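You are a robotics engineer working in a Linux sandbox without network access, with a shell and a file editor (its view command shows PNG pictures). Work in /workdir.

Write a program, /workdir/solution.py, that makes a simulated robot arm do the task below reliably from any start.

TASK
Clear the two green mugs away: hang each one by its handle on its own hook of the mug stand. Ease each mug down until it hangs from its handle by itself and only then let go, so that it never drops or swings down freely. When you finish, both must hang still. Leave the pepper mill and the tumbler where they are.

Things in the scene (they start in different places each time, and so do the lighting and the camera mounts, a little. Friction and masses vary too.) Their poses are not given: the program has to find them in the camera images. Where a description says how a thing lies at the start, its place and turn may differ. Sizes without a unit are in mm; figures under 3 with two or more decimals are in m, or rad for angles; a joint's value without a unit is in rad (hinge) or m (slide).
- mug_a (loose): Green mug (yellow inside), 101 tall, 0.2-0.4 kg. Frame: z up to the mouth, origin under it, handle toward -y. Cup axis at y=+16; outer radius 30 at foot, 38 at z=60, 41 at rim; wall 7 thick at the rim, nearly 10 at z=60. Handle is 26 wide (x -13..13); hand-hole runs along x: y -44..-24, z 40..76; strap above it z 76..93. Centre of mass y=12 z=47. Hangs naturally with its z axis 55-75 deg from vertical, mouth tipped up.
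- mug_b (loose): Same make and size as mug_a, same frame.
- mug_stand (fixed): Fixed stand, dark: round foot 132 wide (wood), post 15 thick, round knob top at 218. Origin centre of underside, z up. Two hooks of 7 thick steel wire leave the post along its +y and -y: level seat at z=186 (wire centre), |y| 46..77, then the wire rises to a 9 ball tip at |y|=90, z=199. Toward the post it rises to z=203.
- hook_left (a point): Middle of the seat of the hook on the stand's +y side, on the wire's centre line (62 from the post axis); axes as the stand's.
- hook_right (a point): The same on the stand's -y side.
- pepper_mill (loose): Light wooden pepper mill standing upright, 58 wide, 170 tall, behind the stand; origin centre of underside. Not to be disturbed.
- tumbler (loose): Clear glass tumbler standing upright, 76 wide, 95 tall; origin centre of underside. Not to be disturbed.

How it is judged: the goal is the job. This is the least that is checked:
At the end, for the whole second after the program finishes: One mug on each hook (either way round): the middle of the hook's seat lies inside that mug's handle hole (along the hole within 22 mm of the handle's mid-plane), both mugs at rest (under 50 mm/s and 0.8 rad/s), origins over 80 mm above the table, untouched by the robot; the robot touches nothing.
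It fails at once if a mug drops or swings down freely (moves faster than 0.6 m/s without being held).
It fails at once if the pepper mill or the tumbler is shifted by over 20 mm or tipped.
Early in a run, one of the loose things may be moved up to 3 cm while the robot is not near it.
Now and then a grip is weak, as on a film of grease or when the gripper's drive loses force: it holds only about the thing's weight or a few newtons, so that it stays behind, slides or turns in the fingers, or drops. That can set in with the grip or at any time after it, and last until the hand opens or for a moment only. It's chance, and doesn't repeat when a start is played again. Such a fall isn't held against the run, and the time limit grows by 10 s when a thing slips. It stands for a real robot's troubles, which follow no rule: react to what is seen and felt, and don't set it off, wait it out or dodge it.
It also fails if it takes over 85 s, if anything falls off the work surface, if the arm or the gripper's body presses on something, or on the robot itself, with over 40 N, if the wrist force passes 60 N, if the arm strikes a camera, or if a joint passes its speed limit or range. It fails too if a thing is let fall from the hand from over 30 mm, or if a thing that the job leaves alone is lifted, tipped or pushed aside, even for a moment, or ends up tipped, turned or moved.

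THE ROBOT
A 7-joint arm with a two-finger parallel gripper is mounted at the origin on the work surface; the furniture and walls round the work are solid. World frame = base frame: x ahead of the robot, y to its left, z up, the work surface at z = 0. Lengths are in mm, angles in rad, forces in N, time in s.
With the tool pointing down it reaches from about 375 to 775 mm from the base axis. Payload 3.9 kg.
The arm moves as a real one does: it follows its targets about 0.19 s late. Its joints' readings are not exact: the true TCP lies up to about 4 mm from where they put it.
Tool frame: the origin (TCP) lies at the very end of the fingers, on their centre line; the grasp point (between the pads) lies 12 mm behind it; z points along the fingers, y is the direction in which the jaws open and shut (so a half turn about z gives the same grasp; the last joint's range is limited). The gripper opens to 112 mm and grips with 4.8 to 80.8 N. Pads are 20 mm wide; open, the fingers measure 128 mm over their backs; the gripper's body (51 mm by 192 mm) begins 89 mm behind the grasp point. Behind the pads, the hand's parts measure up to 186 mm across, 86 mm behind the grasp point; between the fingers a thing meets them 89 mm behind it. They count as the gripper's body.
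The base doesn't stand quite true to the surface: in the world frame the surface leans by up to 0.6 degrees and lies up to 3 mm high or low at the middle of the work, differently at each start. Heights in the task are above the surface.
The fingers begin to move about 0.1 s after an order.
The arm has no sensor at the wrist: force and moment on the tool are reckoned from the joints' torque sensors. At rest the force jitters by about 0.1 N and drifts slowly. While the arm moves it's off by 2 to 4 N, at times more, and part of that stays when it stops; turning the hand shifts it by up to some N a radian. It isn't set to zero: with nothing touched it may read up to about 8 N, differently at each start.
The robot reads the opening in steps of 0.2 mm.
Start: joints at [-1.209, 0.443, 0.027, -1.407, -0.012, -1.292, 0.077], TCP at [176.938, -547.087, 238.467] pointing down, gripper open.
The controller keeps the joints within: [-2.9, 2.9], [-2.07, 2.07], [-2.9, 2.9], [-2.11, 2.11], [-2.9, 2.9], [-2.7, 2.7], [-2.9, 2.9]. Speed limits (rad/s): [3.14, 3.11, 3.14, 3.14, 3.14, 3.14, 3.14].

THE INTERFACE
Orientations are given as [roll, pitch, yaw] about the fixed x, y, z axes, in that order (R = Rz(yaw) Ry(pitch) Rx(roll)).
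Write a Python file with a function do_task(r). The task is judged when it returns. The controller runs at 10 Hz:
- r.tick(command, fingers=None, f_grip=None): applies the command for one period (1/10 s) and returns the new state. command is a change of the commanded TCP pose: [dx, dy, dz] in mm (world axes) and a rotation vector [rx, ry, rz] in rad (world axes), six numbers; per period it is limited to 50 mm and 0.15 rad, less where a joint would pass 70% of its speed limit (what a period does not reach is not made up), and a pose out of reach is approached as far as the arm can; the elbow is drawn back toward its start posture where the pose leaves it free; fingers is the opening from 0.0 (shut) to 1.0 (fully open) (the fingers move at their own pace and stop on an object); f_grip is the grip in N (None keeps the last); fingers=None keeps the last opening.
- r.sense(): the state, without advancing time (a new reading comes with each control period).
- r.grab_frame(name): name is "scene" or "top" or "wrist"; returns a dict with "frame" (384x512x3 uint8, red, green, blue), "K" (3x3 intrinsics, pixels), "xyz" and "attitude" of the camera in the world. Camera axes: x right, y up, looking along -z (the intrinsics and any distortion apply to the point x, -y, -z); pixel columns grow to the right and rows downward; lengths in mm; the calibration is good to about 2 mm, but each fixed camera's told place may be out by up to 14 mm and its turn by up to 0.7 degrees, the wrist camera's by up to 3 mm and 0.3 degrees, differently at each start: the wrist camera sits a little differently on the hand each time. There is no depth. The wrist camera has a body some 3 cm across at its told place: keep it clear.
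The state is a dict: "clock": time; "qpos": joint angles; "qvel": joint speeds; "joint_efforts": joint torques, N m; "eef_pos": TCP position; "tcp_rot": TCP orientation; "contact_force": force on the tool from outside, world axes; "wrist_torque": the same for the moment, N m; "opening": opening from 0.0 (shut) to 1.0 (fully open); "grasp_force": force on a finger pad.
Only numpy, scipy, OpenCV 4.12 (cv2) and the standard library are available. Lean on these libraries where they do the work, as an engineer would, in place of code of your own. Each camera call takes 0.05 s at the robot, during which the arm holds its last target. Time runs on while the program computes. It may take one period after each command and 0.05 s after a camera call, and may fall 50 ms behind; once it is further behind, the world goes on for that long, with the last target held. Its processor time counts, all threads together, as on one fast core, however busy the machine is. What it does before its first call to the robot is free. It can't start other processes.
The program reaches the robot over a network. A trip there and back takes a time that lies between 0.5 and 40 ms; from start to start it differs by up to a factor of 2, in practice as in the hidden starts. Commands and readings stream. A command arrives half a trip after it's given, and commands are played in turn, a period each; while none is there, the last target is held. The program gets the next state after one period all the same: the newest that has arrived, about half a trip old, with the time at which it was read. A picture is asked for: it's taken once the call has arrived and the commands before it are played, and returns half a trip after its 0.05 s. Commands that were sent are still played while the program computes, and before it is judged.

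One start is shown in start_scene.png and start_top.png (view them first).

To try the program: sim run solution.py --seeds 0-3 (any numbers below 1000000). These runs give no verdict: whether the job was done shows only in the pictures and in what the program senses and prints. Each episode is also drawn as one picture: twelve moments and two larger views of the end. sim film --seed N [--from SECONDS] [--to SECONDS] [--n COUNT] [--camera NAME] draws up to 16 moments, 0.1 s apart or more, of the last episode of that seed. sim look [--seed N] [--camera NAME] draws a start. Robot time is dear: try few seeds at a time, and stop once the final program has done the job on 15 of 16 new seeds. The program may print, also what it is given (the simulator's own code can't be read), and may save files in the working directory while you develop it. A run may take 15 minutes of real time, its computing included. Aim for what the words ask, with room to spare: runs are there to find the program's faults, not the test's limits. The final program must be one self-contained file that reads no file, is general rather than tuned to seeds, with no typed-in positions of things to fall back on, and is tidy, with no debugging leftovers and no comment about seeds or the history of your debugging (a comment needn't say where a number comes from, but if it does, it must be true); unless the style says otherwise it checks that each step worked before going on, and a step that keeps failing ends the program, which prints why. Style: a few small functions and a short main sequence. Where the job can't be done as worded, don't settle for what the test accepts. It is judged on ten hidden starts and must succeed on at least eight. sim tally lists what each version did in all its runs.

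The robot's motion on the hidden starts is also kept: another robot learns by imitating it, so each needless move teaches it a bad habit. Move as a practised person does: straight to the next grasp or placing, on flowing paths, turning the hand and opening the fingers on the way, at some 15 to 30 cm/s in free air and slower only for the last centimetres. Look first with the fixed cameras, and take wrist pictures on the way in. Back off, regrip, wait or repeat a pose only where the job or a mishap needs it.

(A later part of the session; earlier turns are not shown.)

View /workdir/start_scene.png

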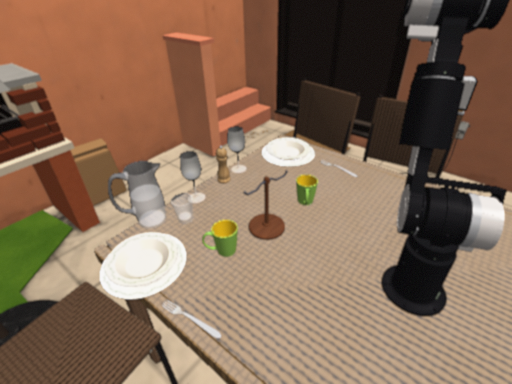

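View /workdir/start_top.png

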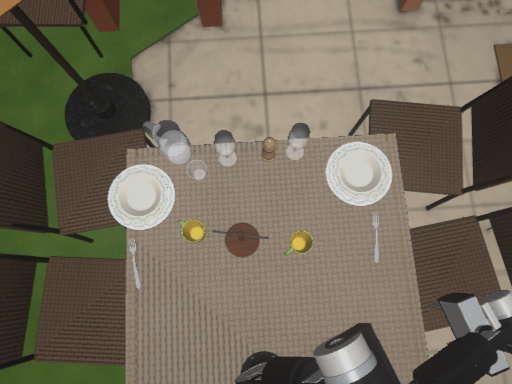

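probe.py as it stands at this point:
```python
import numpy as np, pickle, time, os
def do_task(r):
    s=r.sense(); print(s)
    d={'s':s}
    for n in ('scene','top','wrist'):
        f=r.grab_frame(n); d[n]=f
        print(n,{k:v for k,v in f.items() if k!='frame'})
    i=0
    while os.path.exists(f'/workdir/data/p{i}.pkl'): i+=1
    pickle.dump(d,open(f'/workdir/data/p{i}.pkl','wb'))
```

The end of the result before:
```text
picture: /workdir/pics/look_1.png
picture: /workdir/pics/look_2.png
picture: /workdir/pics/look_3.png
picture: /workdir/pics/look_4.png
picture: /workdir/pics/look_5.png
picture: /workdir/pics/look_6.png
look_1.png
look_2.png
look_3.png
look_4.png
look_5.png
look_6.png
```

```bash
cd /workdir; cat > v.py <<'EOF'
import cv2,numpy as np,pickle
ims=[cv2.imread(f'pics/look_{i}.png') for i in range(1,7)]
print(ims[0].shape)
c=[cv2.resize(i[100:320,100:430],None,fx=2,fy=2,interpolation=cv2.INTER_CUBIC) for i in ims]
cv2.imwrite('t.png',np.vstack([np.hstack(c[:2]),np.hstack(c[2:4]),np.hstack(c[4:])]))
rows=[]
for i in range(2):
    d=pickle.load(open(f'data/p{i}.pkl','rb'))
    rows.append(np.hstack([d[n]['frame'][...,::-1] for n in ('scene','top','wrist')]))
cv2.imwrite('t2.png',np.vstack(rows))
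EOF
python3 v.py
```

View /workdir/t.png

View /workdir/t2.png

```text
(384, 512, 3)
```

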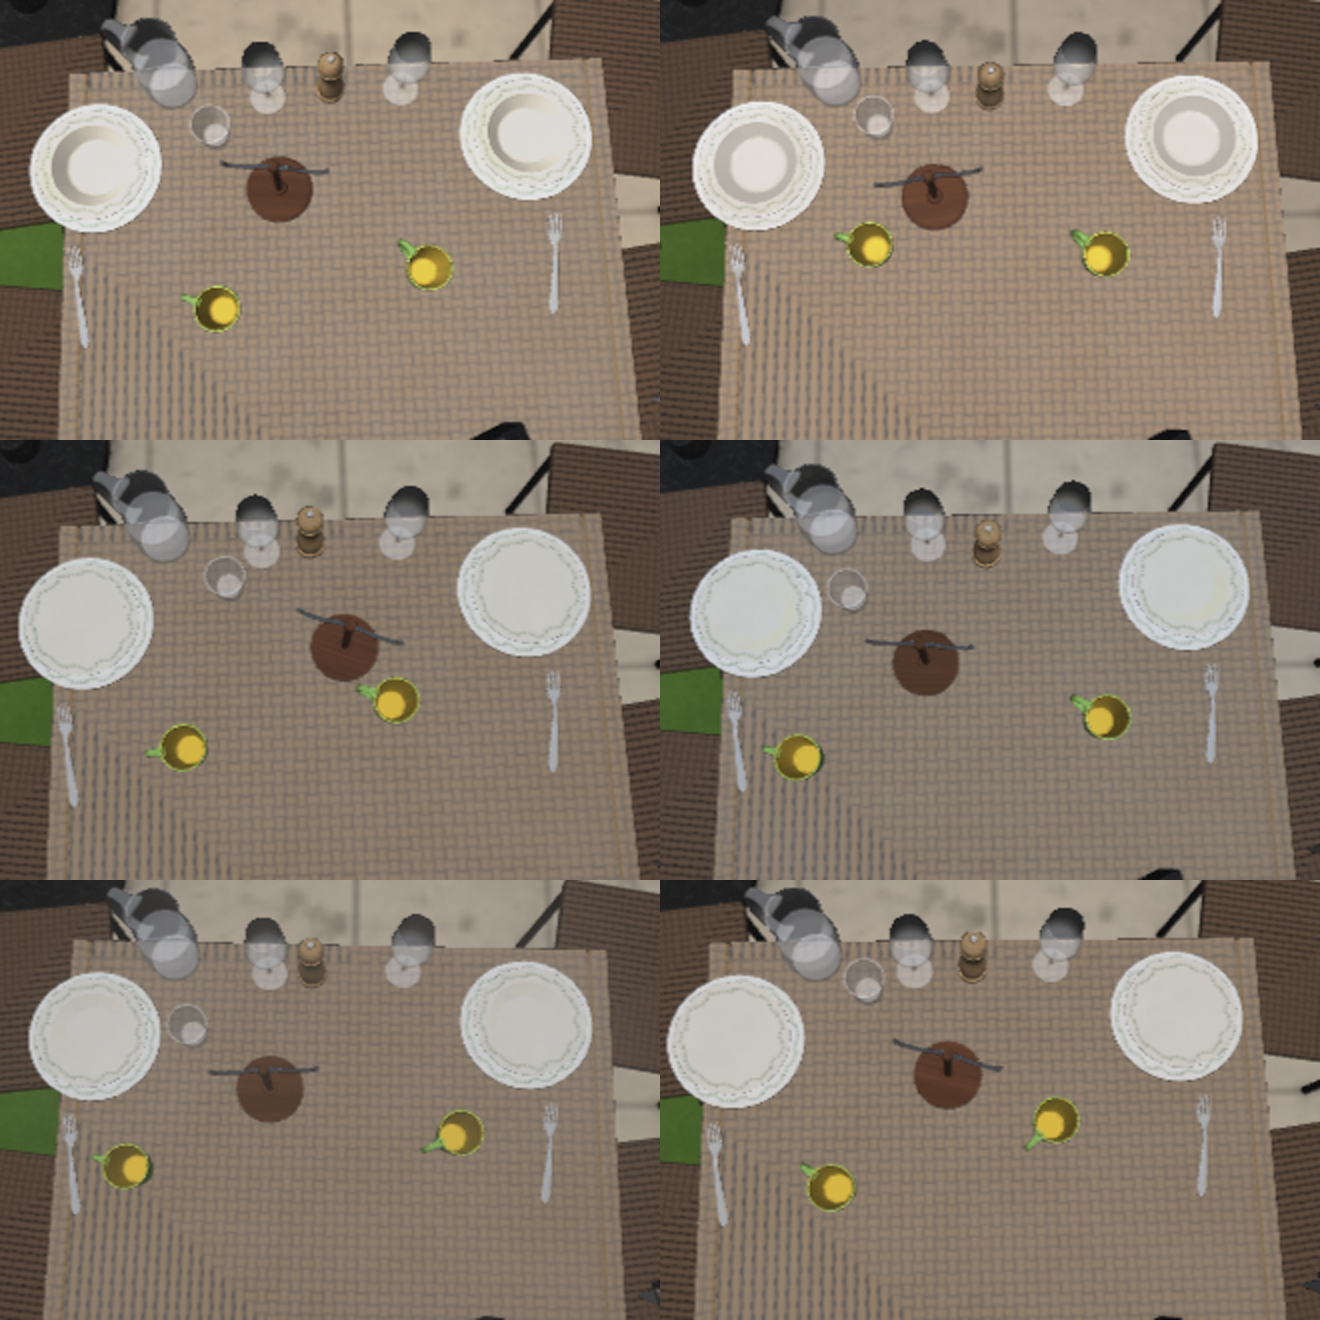

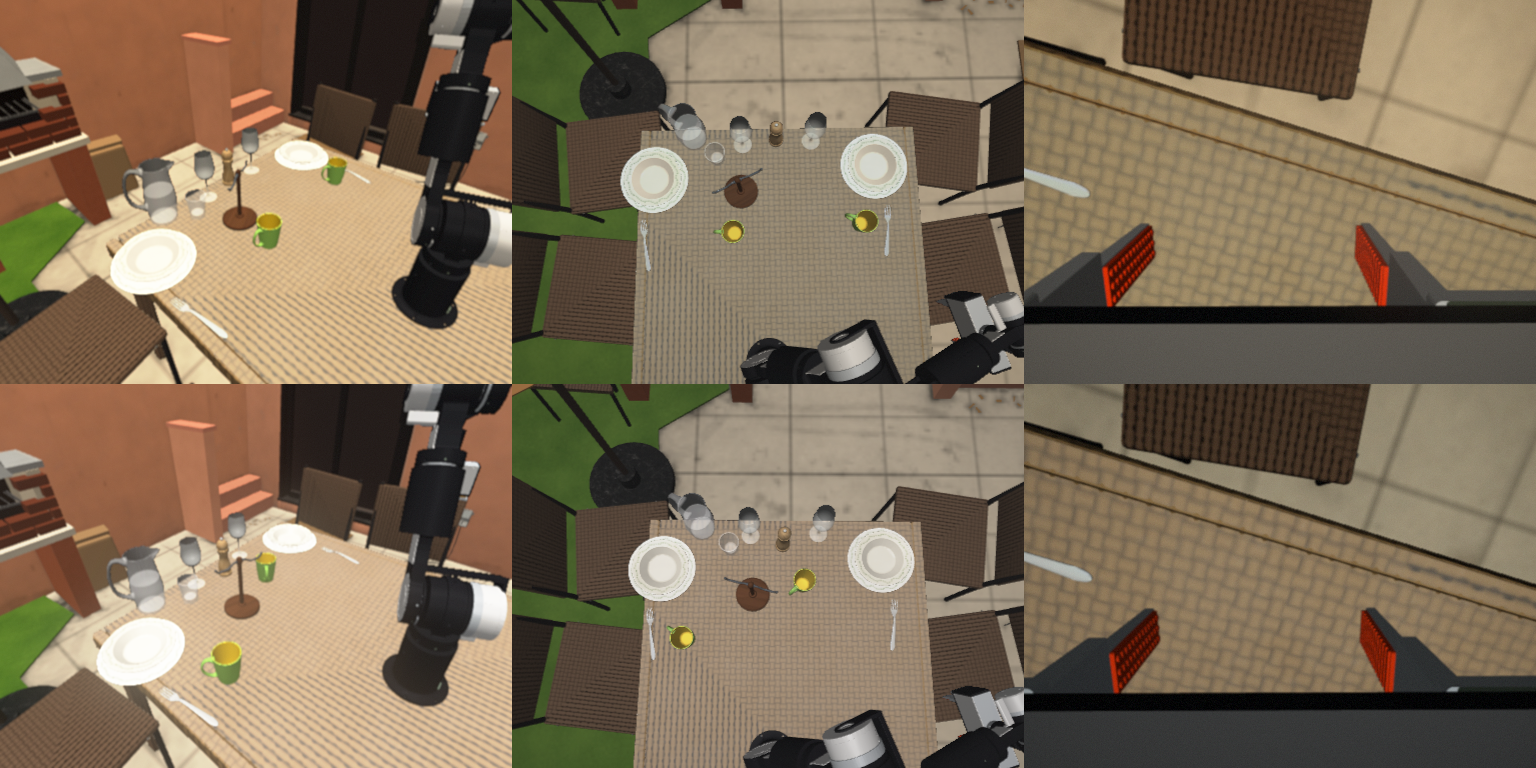

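```bash
cd /workdir; mkdir -p looks; for s in $(seq 10 69); do p=$(sim look --seed $s --camera top | awk '{print $2}'); mv $p looks/top_$s.png; done; cat > v.py <<'EOF'
import cv2,numpy as np,pickle
c=[cv2.imread(f'looks/top_{i}.png')[120:290,130:390] for i in range(10,58)]
cv2.imwrite('t.png',np.vstack([np.hstack(c[i:i+6]) for i in range(0,48,6)]))
EOF
python3 v.py
```

View /workdir/t.png

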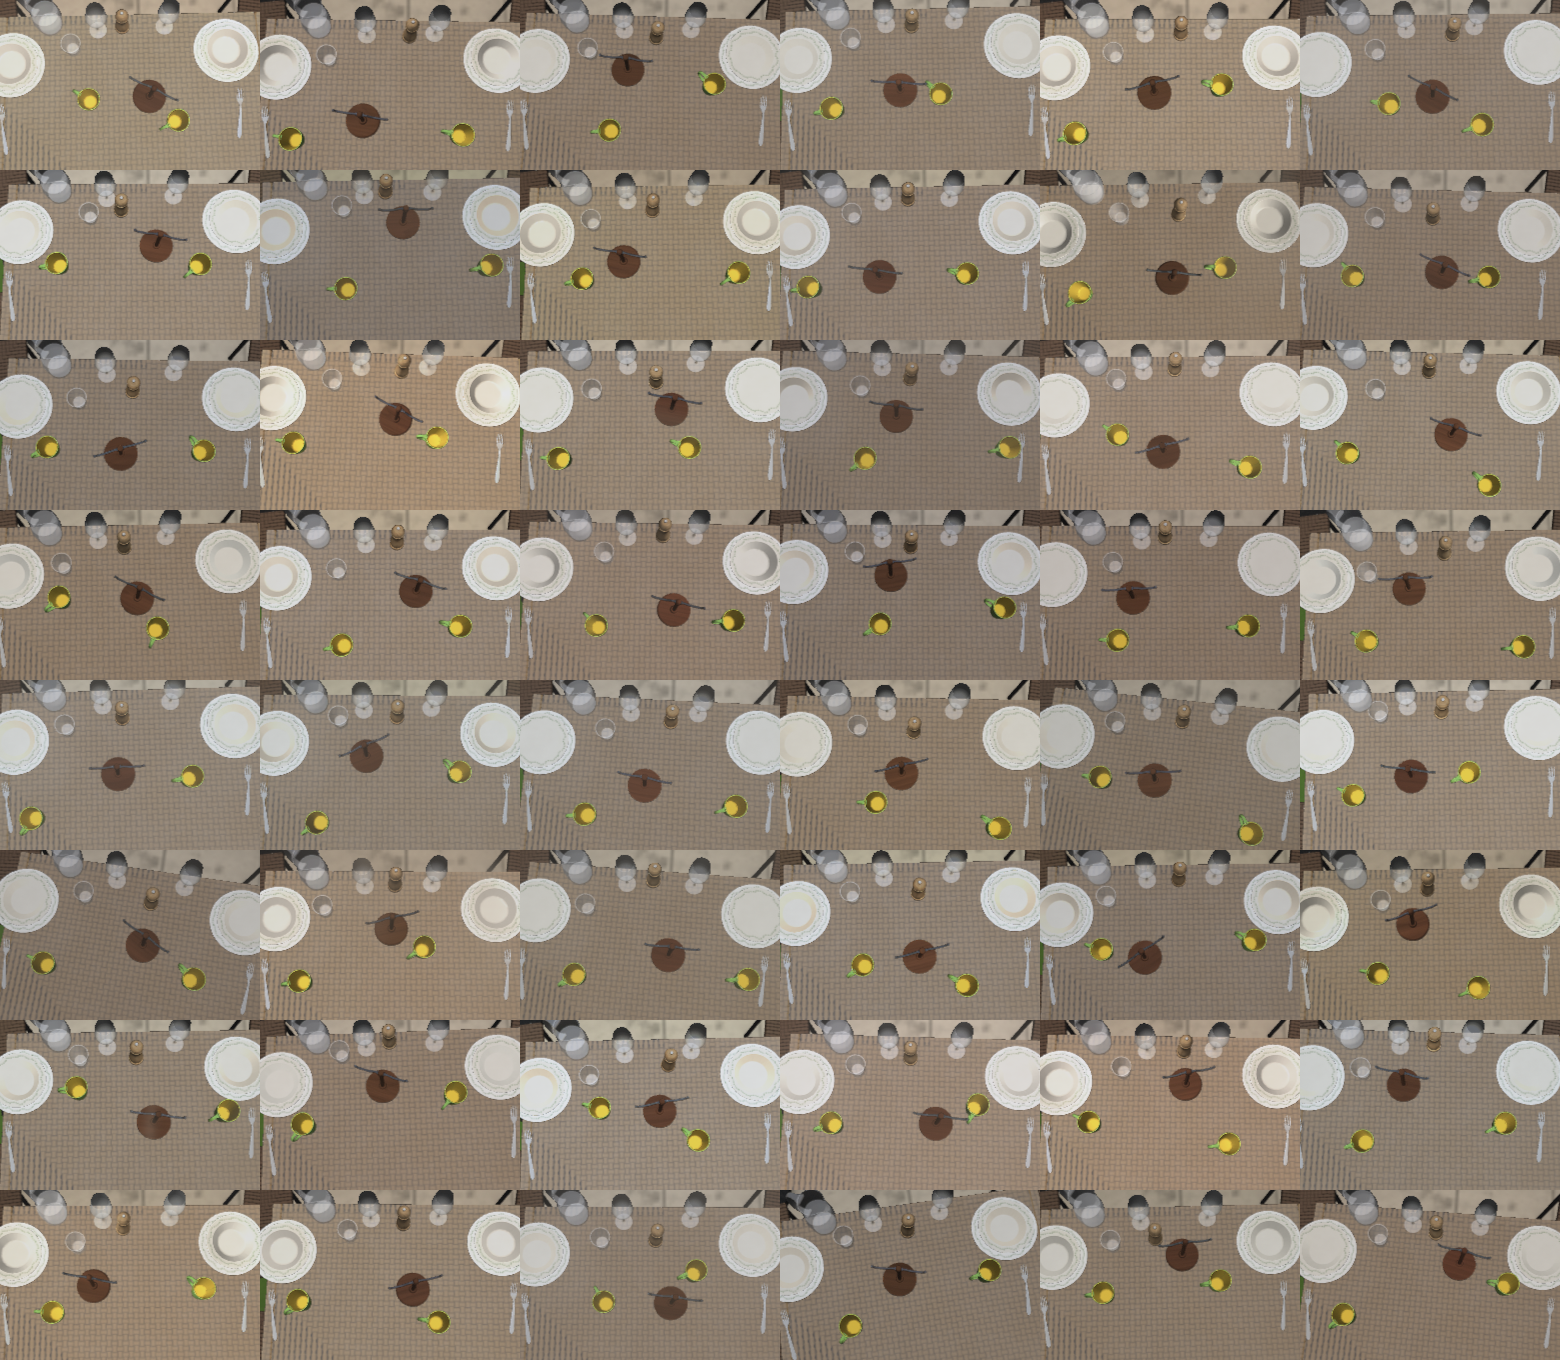

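```bash
cd /workdir; cat > g.py <<'EOF'
import numpy as np,pickle,cv2
from scipy.spatial.transform import Rotation as Rot
def camR(f): return Rot.from_euler('xyz',f['attitude']).as_matrix()@np.diag([1,-1,-1])
def back(f,uv,z):
    d=camR(f)@np.linalg.solve(f['K'],[uv[0],uv[1],1]); return f['xyz']+d*(z-f['xyz'][2])/d[2]
def proj(f,P):
    c=(np.asarray(P)-f['xyz'])@camR(f); c=c@f['K'].T; return c[...,:2]/c[...,2:]
EOF
python3 -c "
from g import *
d=pickle.load(open('data/p0.pkl','rb'));f=d['top']
for n,uv,z in [('stand',(229,191),10),('ma',(221,231),100),('mb',(354,221),100),('mill',(264,140),0),('tumbler',(204,157),0),('glass',(230,145),0),('glass',(298,141),0),('jug',(180,135),0),('plate',(142,179),20),('plate',(362,166),20)]: print(n,back(f,uv,z))
d=pickle.load(open('data/p1.pkl','rb'));f=d['top']
for n,uv,z in [('stand',(241,210),10),('ma',(170,253),100),('mb',(293,196),100)]: print(n,back(f,uv,z))
s=d['s'];R=Rot.from_euler('xyz',s['tcp_rot']).as_matrix();print(R.T@(d['wrist']['xyz']-s['eef_pos']),R.T@camR(d['wrist']))
"
```

```text
stand [618.19823653 113.65147711  10.        ]
ma [459.01919587 137.2004763  100.        ]
mb [ 485.59916022 -335.77013192  100.        ]
mill [822.31634459 -25.96357465   0.        ]
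tumbler [757.51149466 211.44960513   0.        ]
glass [804.39259022 108.81863134   0.        ]
glass [ 8.15644684e+02 -1.60390428e+02  2.27373675e-13]
jug [849.25702317 306.86940855   0.        ]
plate [669.54302361 446.66441361  20.        ]
plate [ 704.64301773 -401.07146434   20.        ]
stand [589.14807739  74.77307954  10.        ]
ma [421.78874956 322.56180782 100.        ]
mb [ 626.04626792 -118.13699924  100.        ]
[  75.15176597   12.93124374 -191.10536679] [[ 7.73977881e-04 -9.70388935e-01 -2.41546510e-01]
 [ 9.99999486e-01  9.09128830e-04 -4.48075498e-04]
 [ 6.54404402e-04 -2.41546039e-01  9.70389140e-01]]
```

```bash
cd /workdir; cat > probe.py <<'EOF'
import numpy as np, pickle
from scipy.spatial.transform import Rotation as Rot
def ori(yaw,tilt=0,az=0):
    a=np.radians(az)
    return Rot.from_rotvec(np.radians(tilt)*np.array([-np.sin(a),np.cos(a),0]))*Rot.from_euler('xyz',[np.pi,0,np.radians(yaw)])
def do_task(r):
    s=r.sense(); log=[]; fr=[]
    p=s['eef_pos'].copy(); R=Rot.from_euler('xyz',s['tcp_rot'])
    for n in('top','scene'): fr.append((n,r.grab_frame(n),s))
    def go(q,Q,fingers=None):
        nonlocal p,R
        d=np.array(q)-p; w=(Q*R.inv()).as_rotvec()
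        n=int(max(np.linalg.norm(d)/20,np.linalg.norm(w)/0.08,4))
        u=np.linspace(0,1,n+1); u=3*u**2-2*u**3
        for k,du in enumerate(np.diff(u)):
            s=r.tick(np.r_[d*du,w*du],fingers); log.append((s,p+d*u[k+1],(Rot.from_rotvec(w*u[k+1])*R).as_rotvec()))
            if k==n//2: fr.append(('mov',r.grab_frame('wrist'),r.sense()))
        p=np.array(q,float);R=Q
        for _ in range(5): s=r.tick(np.zeros(6)); log.append((s,p,R.as_rotvec()))
        print(s['clock'],(s['eef_pos']-p).round(1),np.degrees((Rot.from_euler('xyz',s['tcp_rot'])*R.inv()).magnitude()).round(2),s['qpos'].round(2),s['contact_force'].round(1))
        fr.append(('wrist',r.grab_frame('wrist'),s))
    go([485,-336,200],ori(70))
    go([485,-310,135],ori(70,40,70))
    go([520,-290,135],ori(70,45,-20))
    go([540,-40,260],ori(0,30,-90))
    go([580,60,260],ori(0),0.7)
    go([590,113,260],ori(0,25,180),0.0)
    go([560,113,260],ori(90,30,90),1.0)
    go([459,137,230],ori(90))
    pickle.dump((log,fr),open('/workdir/data/k0.pkl','wb'))
EOF
sim run probe.py --seeds 0; python3 -c "
from g import *
log,fr=pickle.load(open('data/k0.pkl','rb'))
c=[f['frame'][...,::-1] for n,f,s in fr if n=='wrist']+[fr[2][1]['frame'][...,::-1]]
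cv2.imwrite('t.png',np.vstack([np.hstack(c[i:i+3]) for i in range(0,9,3)]))"
```

View /workdir/t.png

```text
seed 0: ran (16.82 s)
  peaks (forces smoothed over 0.04 s; joint_speed as a share of its limit): {'wrist_N': 1.99, 'joint_speed': 0.49}
  printed:
    3.6833 [-0.1 -0.6  0.7] 0.03 [-0.77  0.46  0.34 -1.49 -0.16 -1.22 -1.63] [-6.2 -8.  -2.7]
    5.1167 [-0.2 -1.3  2. ] 0.12 [-0.11  0.63 -0.03 -1.72 -0.76 -1.11 -0.9 ] [-5.1 -7.8  0.1]
    6.9417 [0.9 0.8 1. ] 0.15 [-0.47  1.27  0.36 -0.34 -0.35 -2.34 -1.58] [-5.4 -7.1 -0.8]
    9.0583 [-0.4 -2.4 -0.4] 0.21 [-0.39  0.46  0.1  -1.39  0.46 -1.47 -0.38] [-6.8 -2.1 -1.9]
    10.275 [-0.  -0.8  1.4] 0.28 [ 0.11  0.43  0.08 -1.36 -0.03 -1.35  0.2 ] [-5. -2. -3.]
    11.3917 [ 0.5 -0.8 -0.8] 0.19 [ 0.37  0.23 -0.05 -1.78 -0.19 -0.74  0.44] [-6.6 -1.8 -6.8]
    14.225 [ 0.3 -1.6  1.7] 0.15 [ 0.46  0.56  0.12 -1.33 -0.5  -1.56 -0.92] [-4.1 -7.8  0.2]
    15.4583 [ 0.5  0.3 -0.1] 0.13 [ 0.32  0.25  0.06 -1.71 -0.02 -1.19 -1.19] [ -3.6 -10.4  -3.2]
seed 0 drawn, picture: /workdir/pics/film_3_0.png
1 run
```

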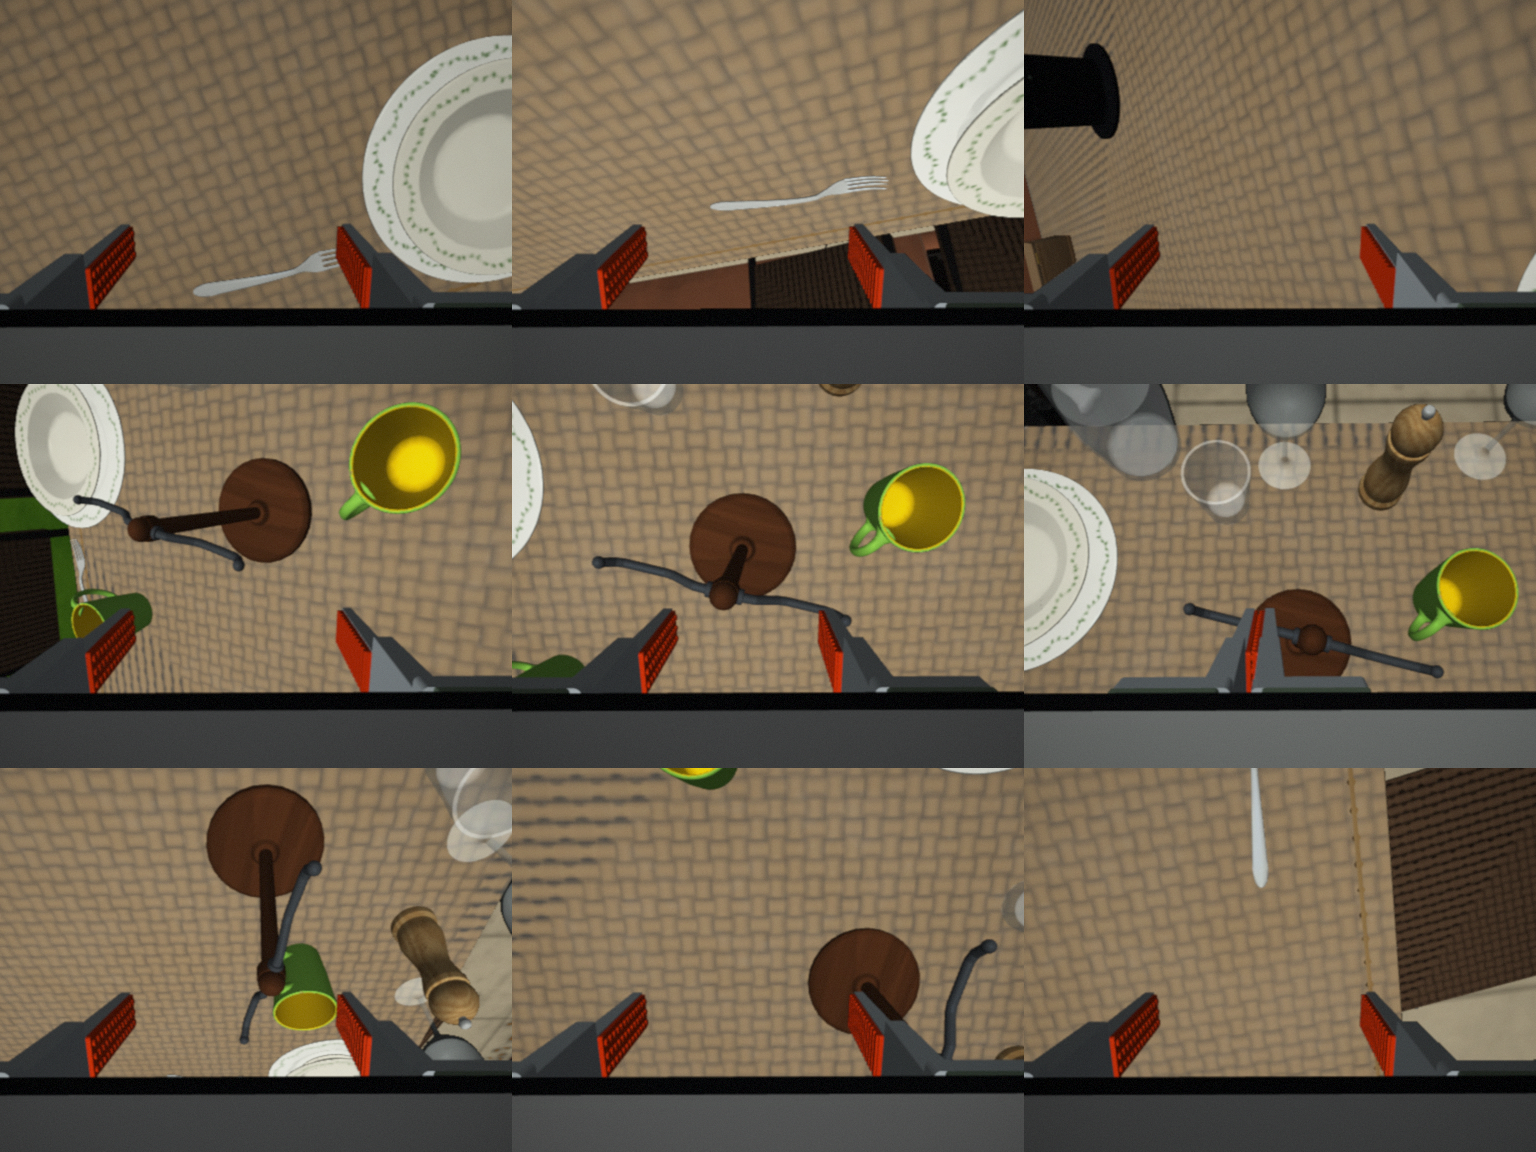

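```bash
cd /workdir; cat > kin.py <<'EOF'
from g import *
from scipy.optimize import least_squares
log,fr=pickle.load(open('data/k0.pkl','rb'))
Q=np.array([s['qpos'] for s,_,_ in log]);P=np.array([s['eef_pos'] for s,_,_ in log]);R=Rot.from_euler('xyz',[s['tcp_rot'] for s,_,_ in log])
import itertools
def fk(q,x,sg):
    ax=[(0,0,1),(0,1,0),(0,0,1),(0,-1,0),(0,0,1),(0,-1,0),(0,0,1)]
    T=Rot.identity(len(q));p=np.zeros((len(q),3))
    off=x[:24].reshape(8,3)
    for i in range(7):
        p=p+T.apply(off[i]); T=T*Rot.from_rotvec(np.outer(q[:,i]*sg[i],ax[i]))
    return p+T.apply(off[7]),T*Rot.from_rotvec([0,0,x[24]])
best=[]
for s3,s5,s7 in itertools.product((1,-1),repeat=3):
  for y in (0,np.pi):
    sg=[1,1,s3,1,s5,1,s7];x=np.zeros(25);x[24]=y
    best.append(((fk(Q,x,sg)[1]*R.inv()).magnitude().mean(),sg,y))
best.sort(key=lambda t:t[0]);print(best[:2]);_,sg,y=best[0]
def res(v,idx):
    x=np.zeros(25);x[24]=y;x[idx]=v;p,T=fk(Q,x,sg);return np.r_[(p-P).ravel(),1e-4*v]
for idx in ([5,11,17,23],list(range(24))):
    o=least_squares(res,np.zeros(len(idx)),args=(idx,));print(o.x.round(1),np.abs(o.fun).max())
for s,p,w in log[:60]: print(round(s['clock'],3),(s['eef_pos']-p).round(1),s['contact_force'].round(1))
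for n,f,s in fr:
    if n in('wrist','mov'):
        Rt=Rot.from_euler('xyz',s['tcp_rot']).as_matrix();print(n,(Rt.T@(f['xyz']-s['eef_pos'])).round(1),f.keys())
EOF
python3 kin.py
```

View /workdir/pics/film_3_0.png

```text
[(np.float64(3.8317717262053495e-16), [1, 1, 1, 1, 1, 1, 1], 3.141592653589793), (np.float64(0.31354725354608026), [1, 1, -1, 1, 1, 1, 1], 3.141592653589793)]
[237.  548.8 361.4 396. ] 47.43449991250942
[  0.    0.  138.3   0.   38.2 138.3  -0.   38.2 232.8   0.  -34.4 232.8
  -0.  -34.4 193.4   0.  -23.1 193.5  -0.  -23.2 175.7   0.    0.  175.7] 0.0232810000918778
0.217 [-1.  -0.7  0.1] [ 1.8  1.5 -2.4]
0.317 [-3.9 -2.7  0.5] [ 1.5  1.2 -2.2]
0.417 [-8.5 -5.8  0.9] [ 1.2  0.5 -1.8]
0.517 [-12.3  -7.6   0.2] [ 0.4  0.8 -4. ]
0.617 [-14.6  -9.6   0.8] [ 1.   1.  -3.6]
0.717 [-16.8 -11.4   1.7] [ 0.2  2.7 -4.4]
0.817 [-19.3 -13.2   2.2] [-0.2  2.7 -2. ]
0.917 [-21.7 -14.9   2.5] [-0.3  1.2 -3.4]
1.017 [-23.8 -16.4   2.8] [-0.8  1.7 -3.1]
1.117 [-25.6 -17.7   3.1] [-2.2  1.8 -4.3]
1.217 [-27.2 -18.9   3.3] [-0.6  1.4 -3.4]
1.317 [-28.5 -19.8   3.5] [-3.9  2.2 -3.5]
1.417 [-29.5 -20.6   3.6] [-3.9  2.2 -3.8]
1.517 [-30.2 -21.1   3.7] [-4.3  0.7 -2.1]
1.617 [-30.7 -21.5   3.8] [-3.5 -0.6 -3. ]
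1.717 [-30.9 -21.7   3.9] [-4.9 -0.4 -4. ]
1.883 [-23.  -16.1   3.1] [-5.2 -0.9 -4.2]
1.983 [-27.7 -19.4   4.2] [-5.1 -1.4 -3.9]
2.083 [-29.1 -20.6   5.8] [-7.1 -2.9 -3.8]
2.183 [-28.6 -20.6   7.9] [-6.  -3.1 -2.4]
2.283 [-28.2 -19.4   8.1] [-6.9 -2.1 -2.8]
2.383 [-28.  -17.4   6.8] [-7.1 -4.2 -4.4]
2.483 [-26.9 -15.9   5.9] [-5.9 -6.2 -4.8]
2.583 [-24.7 -14.7   5.7] [-4.5 -5.4 -2.8]
2.683 [-22.  -13.4   5.5] [-6.3 -7.  -3.8]
2.783 [-19.  -12.    5.2] [-5.8 -6.3 -3.9]
2.883 [-15.7 -10.3   4.9] [-4.7 -7.4 -3.2]
2.983 [-12.4  -8.2   4.5] [-5.  -6.7 -3.4]
3.083 [-8.8 -5.5  4.1] [-3.2 -7.8 -4.1]
3.183 [-3.7 -1.4  3.7] [-4.3 -8.7 -3.3]
3.283 [-0.6 -0.   3. ] [-4.7 -8.1 -1.9]
3.383 [-0.5 -1.3  2. ] [-5.2 -9.2 -2.3]
3.483 [-0.4 -1.1  1.3] [-6.2 -8.2 -2. ]
3.583 [-0.2 -0.8  0.9] [-6.3 -7.9 -2.3]
3.683 [-0.1 -0.6  0.7] [-6.2 -8.  -2.7]
3.85 [-0.2 -1.7  3.4] [-6.4 -9.  -2.4]
3.95 [ 0.4 -3.5 10.5] [-6.8 -8.1 -1.7]
4.05 [ 0.5 -8.  16.2] [-5.7 -7.5 -2.5]
4.15 [ -0.7 -10.5  20.4] [-4.8 -7.4 -1.5]
4.25 [ -1.4 -11.5  23.4] [-2.9 -9.3 -0.3]
4.417 [-0.8 -6.  16.5] [-5.1 -6.6 -2.3]
4.517 [ 0.  -6.4 17.1] [-5.1 -9.   1.3]
4.617 [ 1.9 -4.1 11.1] [-6.1 -7.4 -0.1]
4.717 [ 2.7 -0.3  4.1] [-4.2 -6.8  0.8]
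4.817 [3.2 1.5 0.9] [-4.5 -7.3 -0.5]
4.917 [2.3 0.9 0.8] [-4.3 -7.3 -0.1]
5.017 [ 0.9 -0.3  1.4] [-5.4 -7.3 -0.7]
5.117 [-0.2 -1.3  2. ] [-5.1 -7.8  0.1]
5.283 [-2.2 -2.1  1.8] [-4.9 -8.5  0.9]
5.383 [-3.8 -1.  -0.2] [-5.1 -6.5  0.4]
5.483 [-4.9 -2.   0.9] [-4.9 -8.   0.1]
5.583 [-6.6 -3.2  1.6] [-5.4 -7.8 -0.2]
5.683 [-7.5 -4.   1.8] [-5.1 -9.  -0.2]
5.783 [-8.1 -4.9  2. ] [-4.8 -7.2  0.3]
5.883 [-7.9 -5.2  1.9] [-3.6 -8.4  0.5]
6.042 [-5.2 -4.5 -0.4] [-4.8 -8.  -0.9]
6.142 [-6.  -3.9  0.9] [-4.3 -8.  -0.1]
6.242 [-3.9 -3.1  1.8] [-4.5 -9.  -1.4]
6.342 [-1.6 -2.3  1.1] [-3.2 -7.4 -0.7]
6.442 [ 0.9 -0.4 -0.3] [-4.  -8.9 -0.4]
mov [  65.5   24.8 -192.2] dict_keys(['frame', 'K', 'xyz', 'attitude'])
wrist [  75.1   12.9 -191.1] dict_keys(['frame', 'K', 'xyz', 'attitude'])
mov [  57.4   13.9 -201.1] dict_keys(['frame', 'K', 'xyz', 'attitude'])
wrist [  75.1   12.9 -191. ] dict_keys(['frame', 'K', 'xyz', 'attitude'])
mov [  80.6    4.  -187.2] dict_keys(['frame', 'K', 'xyz', 'attitude'])
wrist [  75.    12.9 -191.1] dict_keys(['frame', 'K', 'xyz', 'attitude'])
mov [  74.2   21.9 -188.3] dict_keys(['frame', 'K', 'xyz', 'attitude'])
wrist [  75.2   12.7 -191.1] dict_keys(['frame', 'K', 'xyz', 'attitude'])
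mov [  71.1   34.3 -194.2] dict_keys(['frame', 'K', 'xyz', 'attitude'])
wrist [  75.2   12.9 -191. ] dict_keys(['frame', 'K', 'xyz', 'attitude'])
mov [  82.5   18.5 -187.9] dict_keys(['frame', 'K', 'xyz', 'attitude'])
wrist [  75.1   12.9 -191.2] dict_keys(['frame', 'K', 'xyz', 'attitude'])
mov [  69.9   17.8 -193.3] dict_keys(['frame', 'K', 'xyz', 'attitude'])
wrist [  75.2   12.9 -191.1] dict_keys(['frame', 'K', 'xyz', 'attitude'])
mov [  83.8   25.6 -188.2] dict_keys(['frame', 'K', 'xyz', 'attitude'])
wrist [  75.    12.9 -191.1] dict_keys(['frame', 'K', 'xyz', 'attitude'])
```

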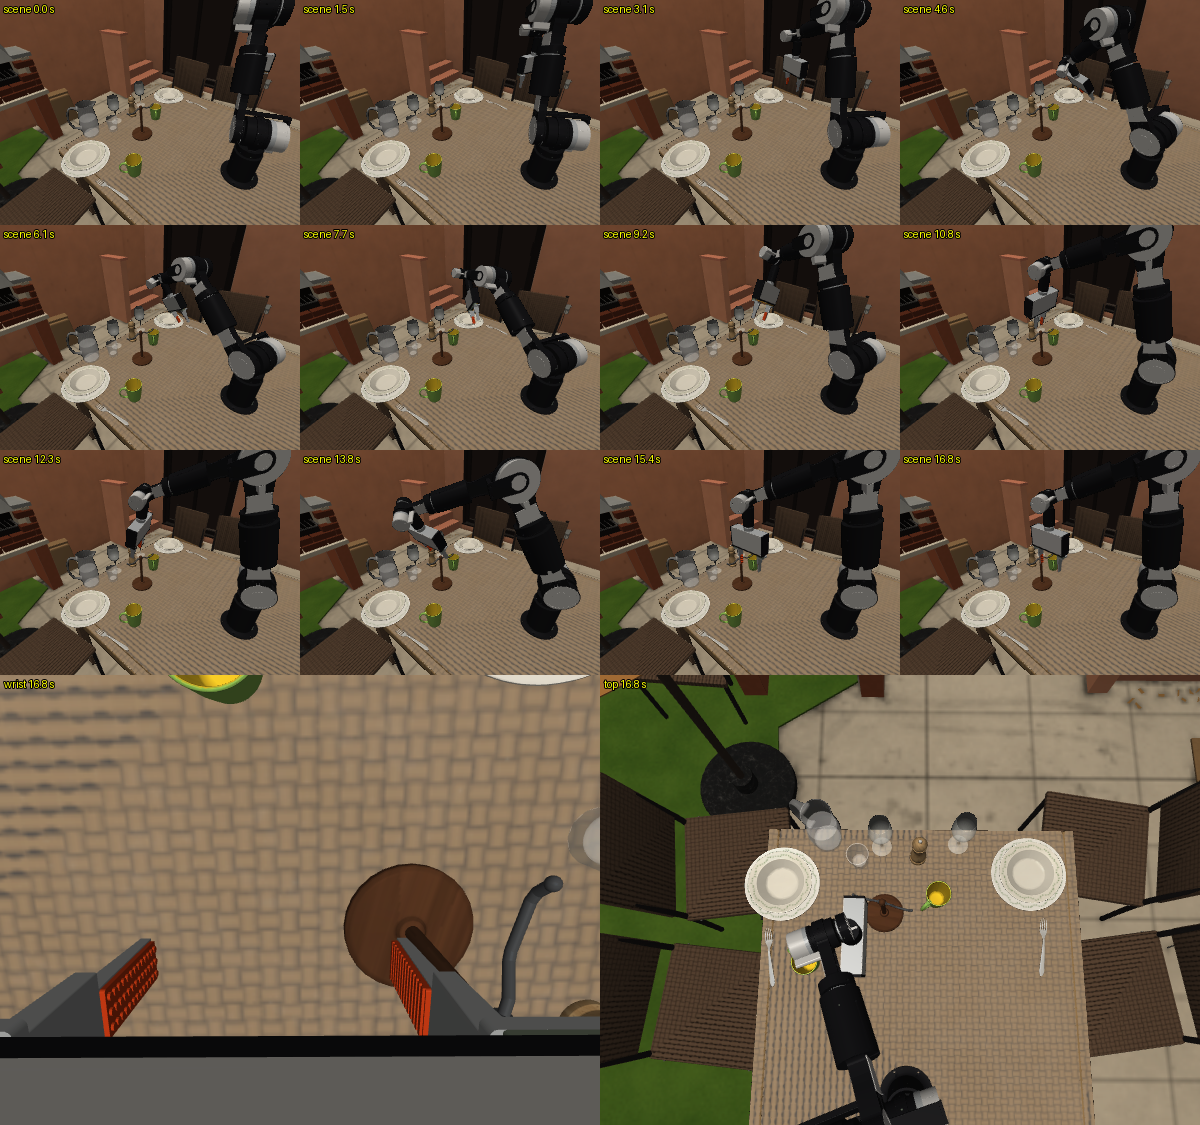

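```bash
cd /workdir; python3 -c "
from g import *
log,fr=pickle.load(open('data/k0.pkl','rb'))
W=[f['frame'][...,::-1] for n,f,s in fr if n=='wrist']
M=[f['frame'][...,::-1] for n,f,s in fr if n=='mov']
def z(i,x,y,w=150,k=3.4): return cv2.resize(i[y:y+w,x:x+w],(510,510),interpolation=cv2.INTER_CUBIC)
a=np.hstack([z(W[3],325,5),z(W[4],320,50),z(W[5],360,130)])
b=np.hstack([z(W[3],40,150),z(W[3],60,60,200),z(W[6],200,60,230)])
cv2.imwrite('t.png',np.vstack([a,b]))
cv2.imwrite('t2.png',np.vstack([np.hstack(M[2:5]),np.hstack(M[5:8])]))"
```

View /workdir/t.png

View /workdir/t2.png

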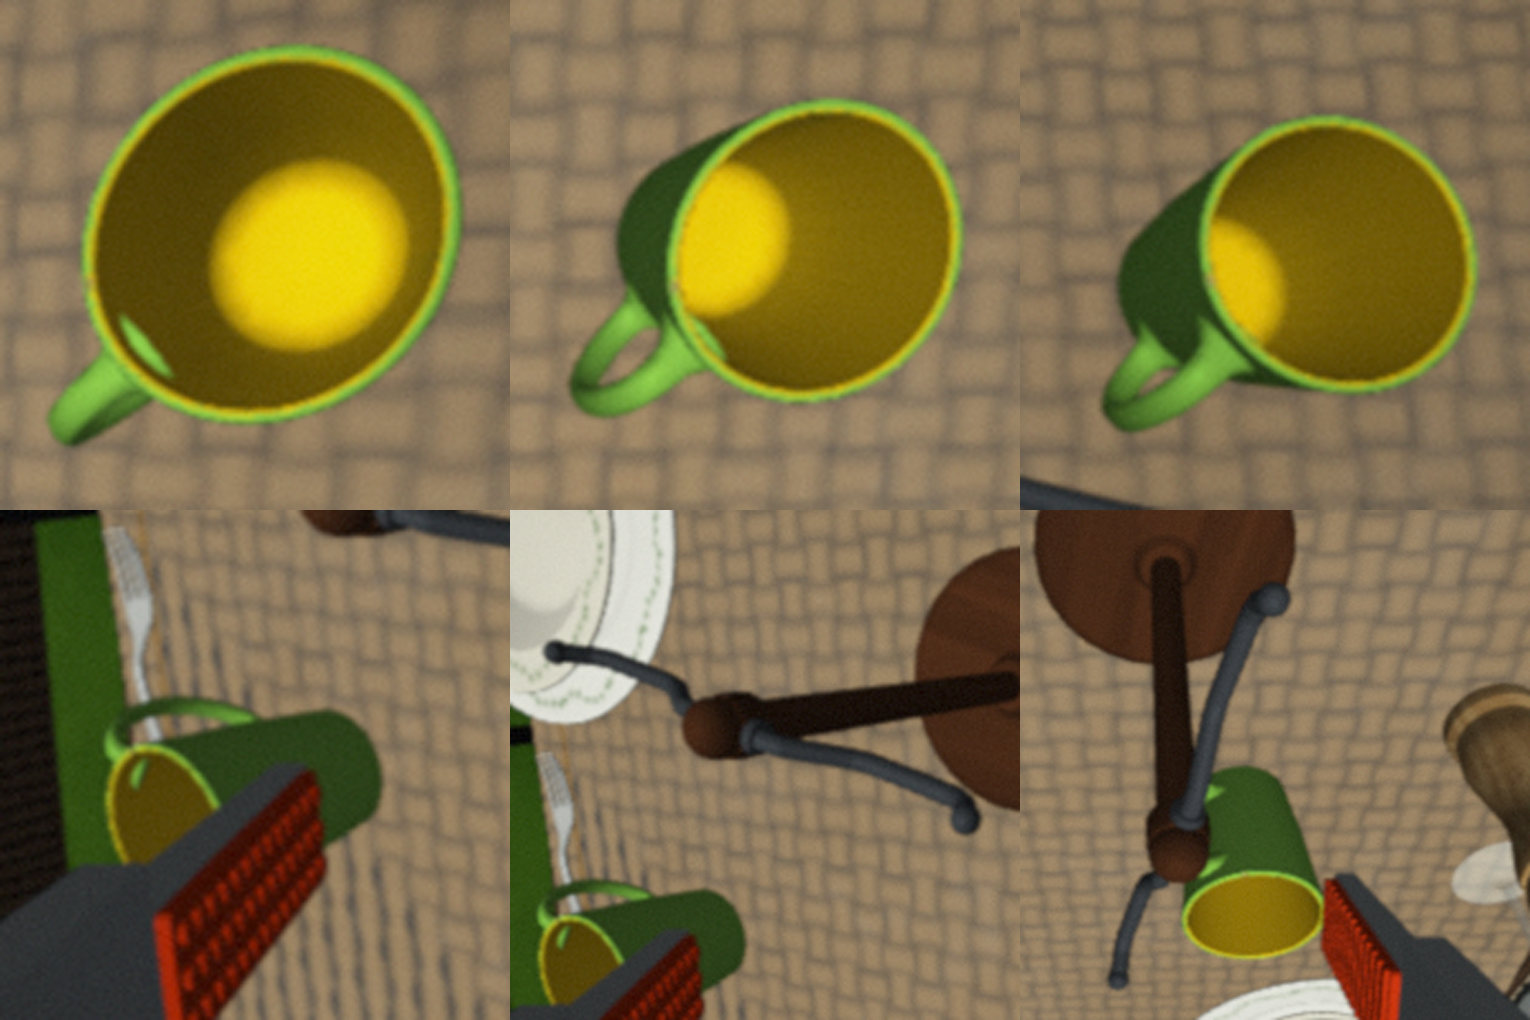

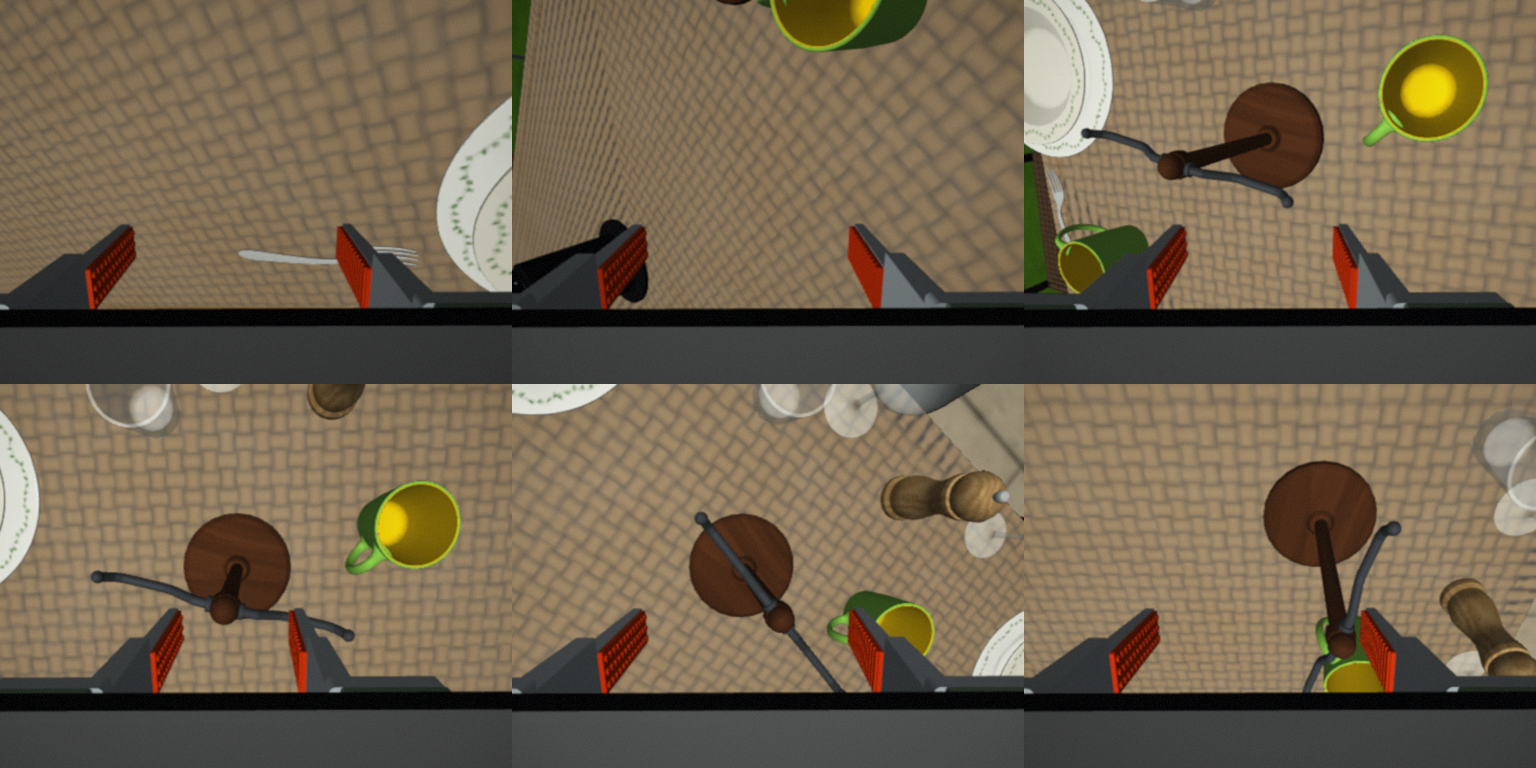

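```bash
cd /workdir; python3 -c "
from g import *
log,fr=pickle.load(open('data/k0.pkl','rb'))
W=[f['frame'] for n,f,s in fr if n=='wrist']
def sh(n,im,x,y):
    p=np.median(im[y-1:y+2,x-1:x+2].reshape(-1,3),0).astype(np.uint8); print(n,p,cv2.cvtColor(p[None,None],cv2.COLOR_RGB2HSV)[0,0])
im=W[4]
for n,x,y in [('table',100,100),('table',400,200),('foot',200,150),('post',222,185),('knob',211,211),('wire',130,185),('wire',270,218),('ball',87,179),('gdark',358,120),('handle',350,165),('ydark',440,120),('ybright',385,120),('finger',100,280),('pad',150,260),('fingerR',350,285)]: sh(n,im,x,y)
sh('lawn',W[3],35,230);sh('mill',W[5],385,90);sh('mill',W[5],395,45)
import glob
for i in range(10,70,3):
    im=cv2.imread(f'looks/top_{i}.png')[...,::-1]; print(i,np.median(im[270:300,200:330].reshape(-1,3),0),end='; ')
"

```

```text
table [156 135 102] [ 18  88 156]
table [136 119  94] [ 18  79 136]
foot [88 50 28] [ 11 174  88]
post [24 15  8] [ 13 170  24]
knob [73 43 25] [ 11 168  73]
wire [58 65 67] [97 34 67]
wire [54 59 61] [99 29 61]
ball [53 56 58] [102  22  58]
gdark [47 71 27] [ 46 158  71]
handle [102 153  55] [ 46 163 153]
ydark [122  99   5] [ 24 245 122]
ybright [236 206   9] [ 26 245 236]
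finger [49 51 52] [100  15  52]
pad [88 21  4] [  6 243  88]
fingerR [51 54 55] [98 19 55]
lawn [24 17 11] [ 14 138  24]
mill [57 47 33] [ 18 107  57]
mill [153 121  75] [ 18 130 153]
10 [157. 141. 120.]; 13 [141. 125. 110.]; 16 [150. 135. 118.]; 19 [140. 125. 112.]; 22 [133. 120. 106.]; 25 [128. 114. 102.]; 28 [137. 120. 103.]; 31 [128. 114. 102.]; 34 [142. 129. 116.]; 37 [140. 124. 106.]; 40 [126. 112.  98.]; 43 [140.5 127.  114. ]; 46 [142. 128. 112.]; 49 [152. 134. 117.]; 52 [152. 132. 111.]; 55 [129. 115. 101.]; 58 [130. 115. 100.]; 61 [142. 126. 109.]; 64 [141. 125. 108.]; 67 [140. 127. 113.];
```

```bash
cd /workdir; cat > vis.py <<'EOF'
from g import *
from scipy.optimize import least_squares
from scipy.interpolate import CubicSpline,PchipInterpolator
def ring(r,z,n=40):
    a=np.linspace(0,2*np.pi,n,endpoint=False); return np.c_[r*np.cos(a),r*np.sin(a),np.full(n,z)]
def classes(im):
    im=cv2.GaussianBlur(im,(0,0),0.7)
    h,s,v=cv2.split(cv2.cvtColor(im,cv2.COLOR_RGB2HSV))
    cloth=np.median(im[::4,::4][((h>5)&(h<28)&(s>15)&(s<130)&(v>70))[::4,::4]],axis=0)
    r,g,b=cv2.split(im*(np.array([150,132,108])/cloth).astype(np.float32))
    green=(g>1.06*r+2)&(g>1.3*b+3)
    yellow=~green&(g>0.7*r)&(g>2.4*b+8)
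    wire=(r<1.12*b)&(g<95)&(g>20)
    wood=(r>1.35*g)&(r<2.4*g+6)&(g<95)
    return dict(green=green,yellow=yellow,mug=green|yellow,wire=wire,wood=wood)
def outline(mask,minarea=30,ext=False):
    cs,_=cv2.findContours(cv2.resize(mask.astype(np.uint8),None,fx=2,fy=2,interpolation=cv2.INTER_NEAREST),cv2.RETR_EXTERNAL if ext else cv2.RETR_LIST,cv2.CHAIN_APPROX_NONE)
    cs=[c[:,0] for c in cs if cv2.contourArea(c)>4*minarea]
    return (np.vstack(cs)-0.5)/2 if cs else np.zeros((0,2))
def rays(f,uv):
    d=np.c_[uv,np.ones(len(uv))]@np.linalg.inv(f['K']).T@camR(f).T; return d/np.linalg.norm(d,axis=1)[:,None]
def sgap(f,d,C,rad):
    c=C-f['xyz']; return (np.sqrt(np.maximum((c*c).sum(1)-(d@c.T)**2,0))-rad).min(1)
def hgap(f,d,P):
    v=(P-f['xyz'])[cv2.convexHull(proj(f,P).astype(np.float32),returnPoints=False)[:,0]]
    n=np.cross(np.roll(v,-1,0),v); n/=np.linalg.norm(n,axis=1)[:,None]
    return (d@n.T*np.linalg.norm(v,axis=1)).max(1)
EOF
cat > fit1.py <<'EOF'
from vis import *
log,fr=pickle.load(open('data/k0.pkl','rb'))
W=[f for n,f,s in fr if n=='wrist'];M=[f for n,f,s in fr if n=='mov']
out=[]
for f in W[3:7]+[fr[0][1],fr[1][1]]:
    c=classes(f['frame']);o=f['frame'][...,::-1]//2
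    for k,col in dict(green=(0,255,0),yellow=(0,255,255),wire=(255,0,0),wood=(0,0,255)).items(): o[c[k]]=col
    out.append(o)
cv2.imwrite('t.png',np.vstack([np.hstack(out[:3]),np.hstack(out[3:])]))
# per-view rim fit
for nm,f in [('W3',W[3]),('W4',W[4]),('W5',W[5]),('W6',W[6]),('M4',M[4]),('M5',M[5])]:
    c=classes(f['frame']);uv=outline(c['yellow'],200,True);p=np.array([626,-118,100.5])
    d=rays(f,uv);d=d[np.abs(hgap(f,d,ring(38.5,0)+p))<30]
    o=least_squares(lambda x:hgap(f,d,ring(38.5,0,60)+x),p,loss='cauchy',f_scale=1)
    o2=least_squares(lambda x:hgap(f,d,ring(x[2],100.5,60)+[x[0],x[1],0]),[626,-118,38],loss='cauchy',f_scale=1)
    print(nm,o.x.round(1),np.median(np.abs(o.fun)).round(2),o2.x.round(1))
EOF
python3 fit1.py
```

View /workdir/t.png

```text
W3 [633.2 -97.8 108.7] 0.21 [633.7 -96.5  39.5]
W4 [633.6 -96.2 106.7] 0.3 [633.3 -98.8  39.2]
W5 [633.8 -96.9 107. ] 0.27 [ 634.8 -100.4   39.2]
W6 [633.2 -95.8 107.5] 0.45 [ 634.7 -104.9   39.4]
M4 [633.4 -97.1 108.5] 0.22 [633.6 -97.3  39.4]
M5 [633.7 -96.4 106.7] 0.3 [633.5 -99.1  39.2]
```

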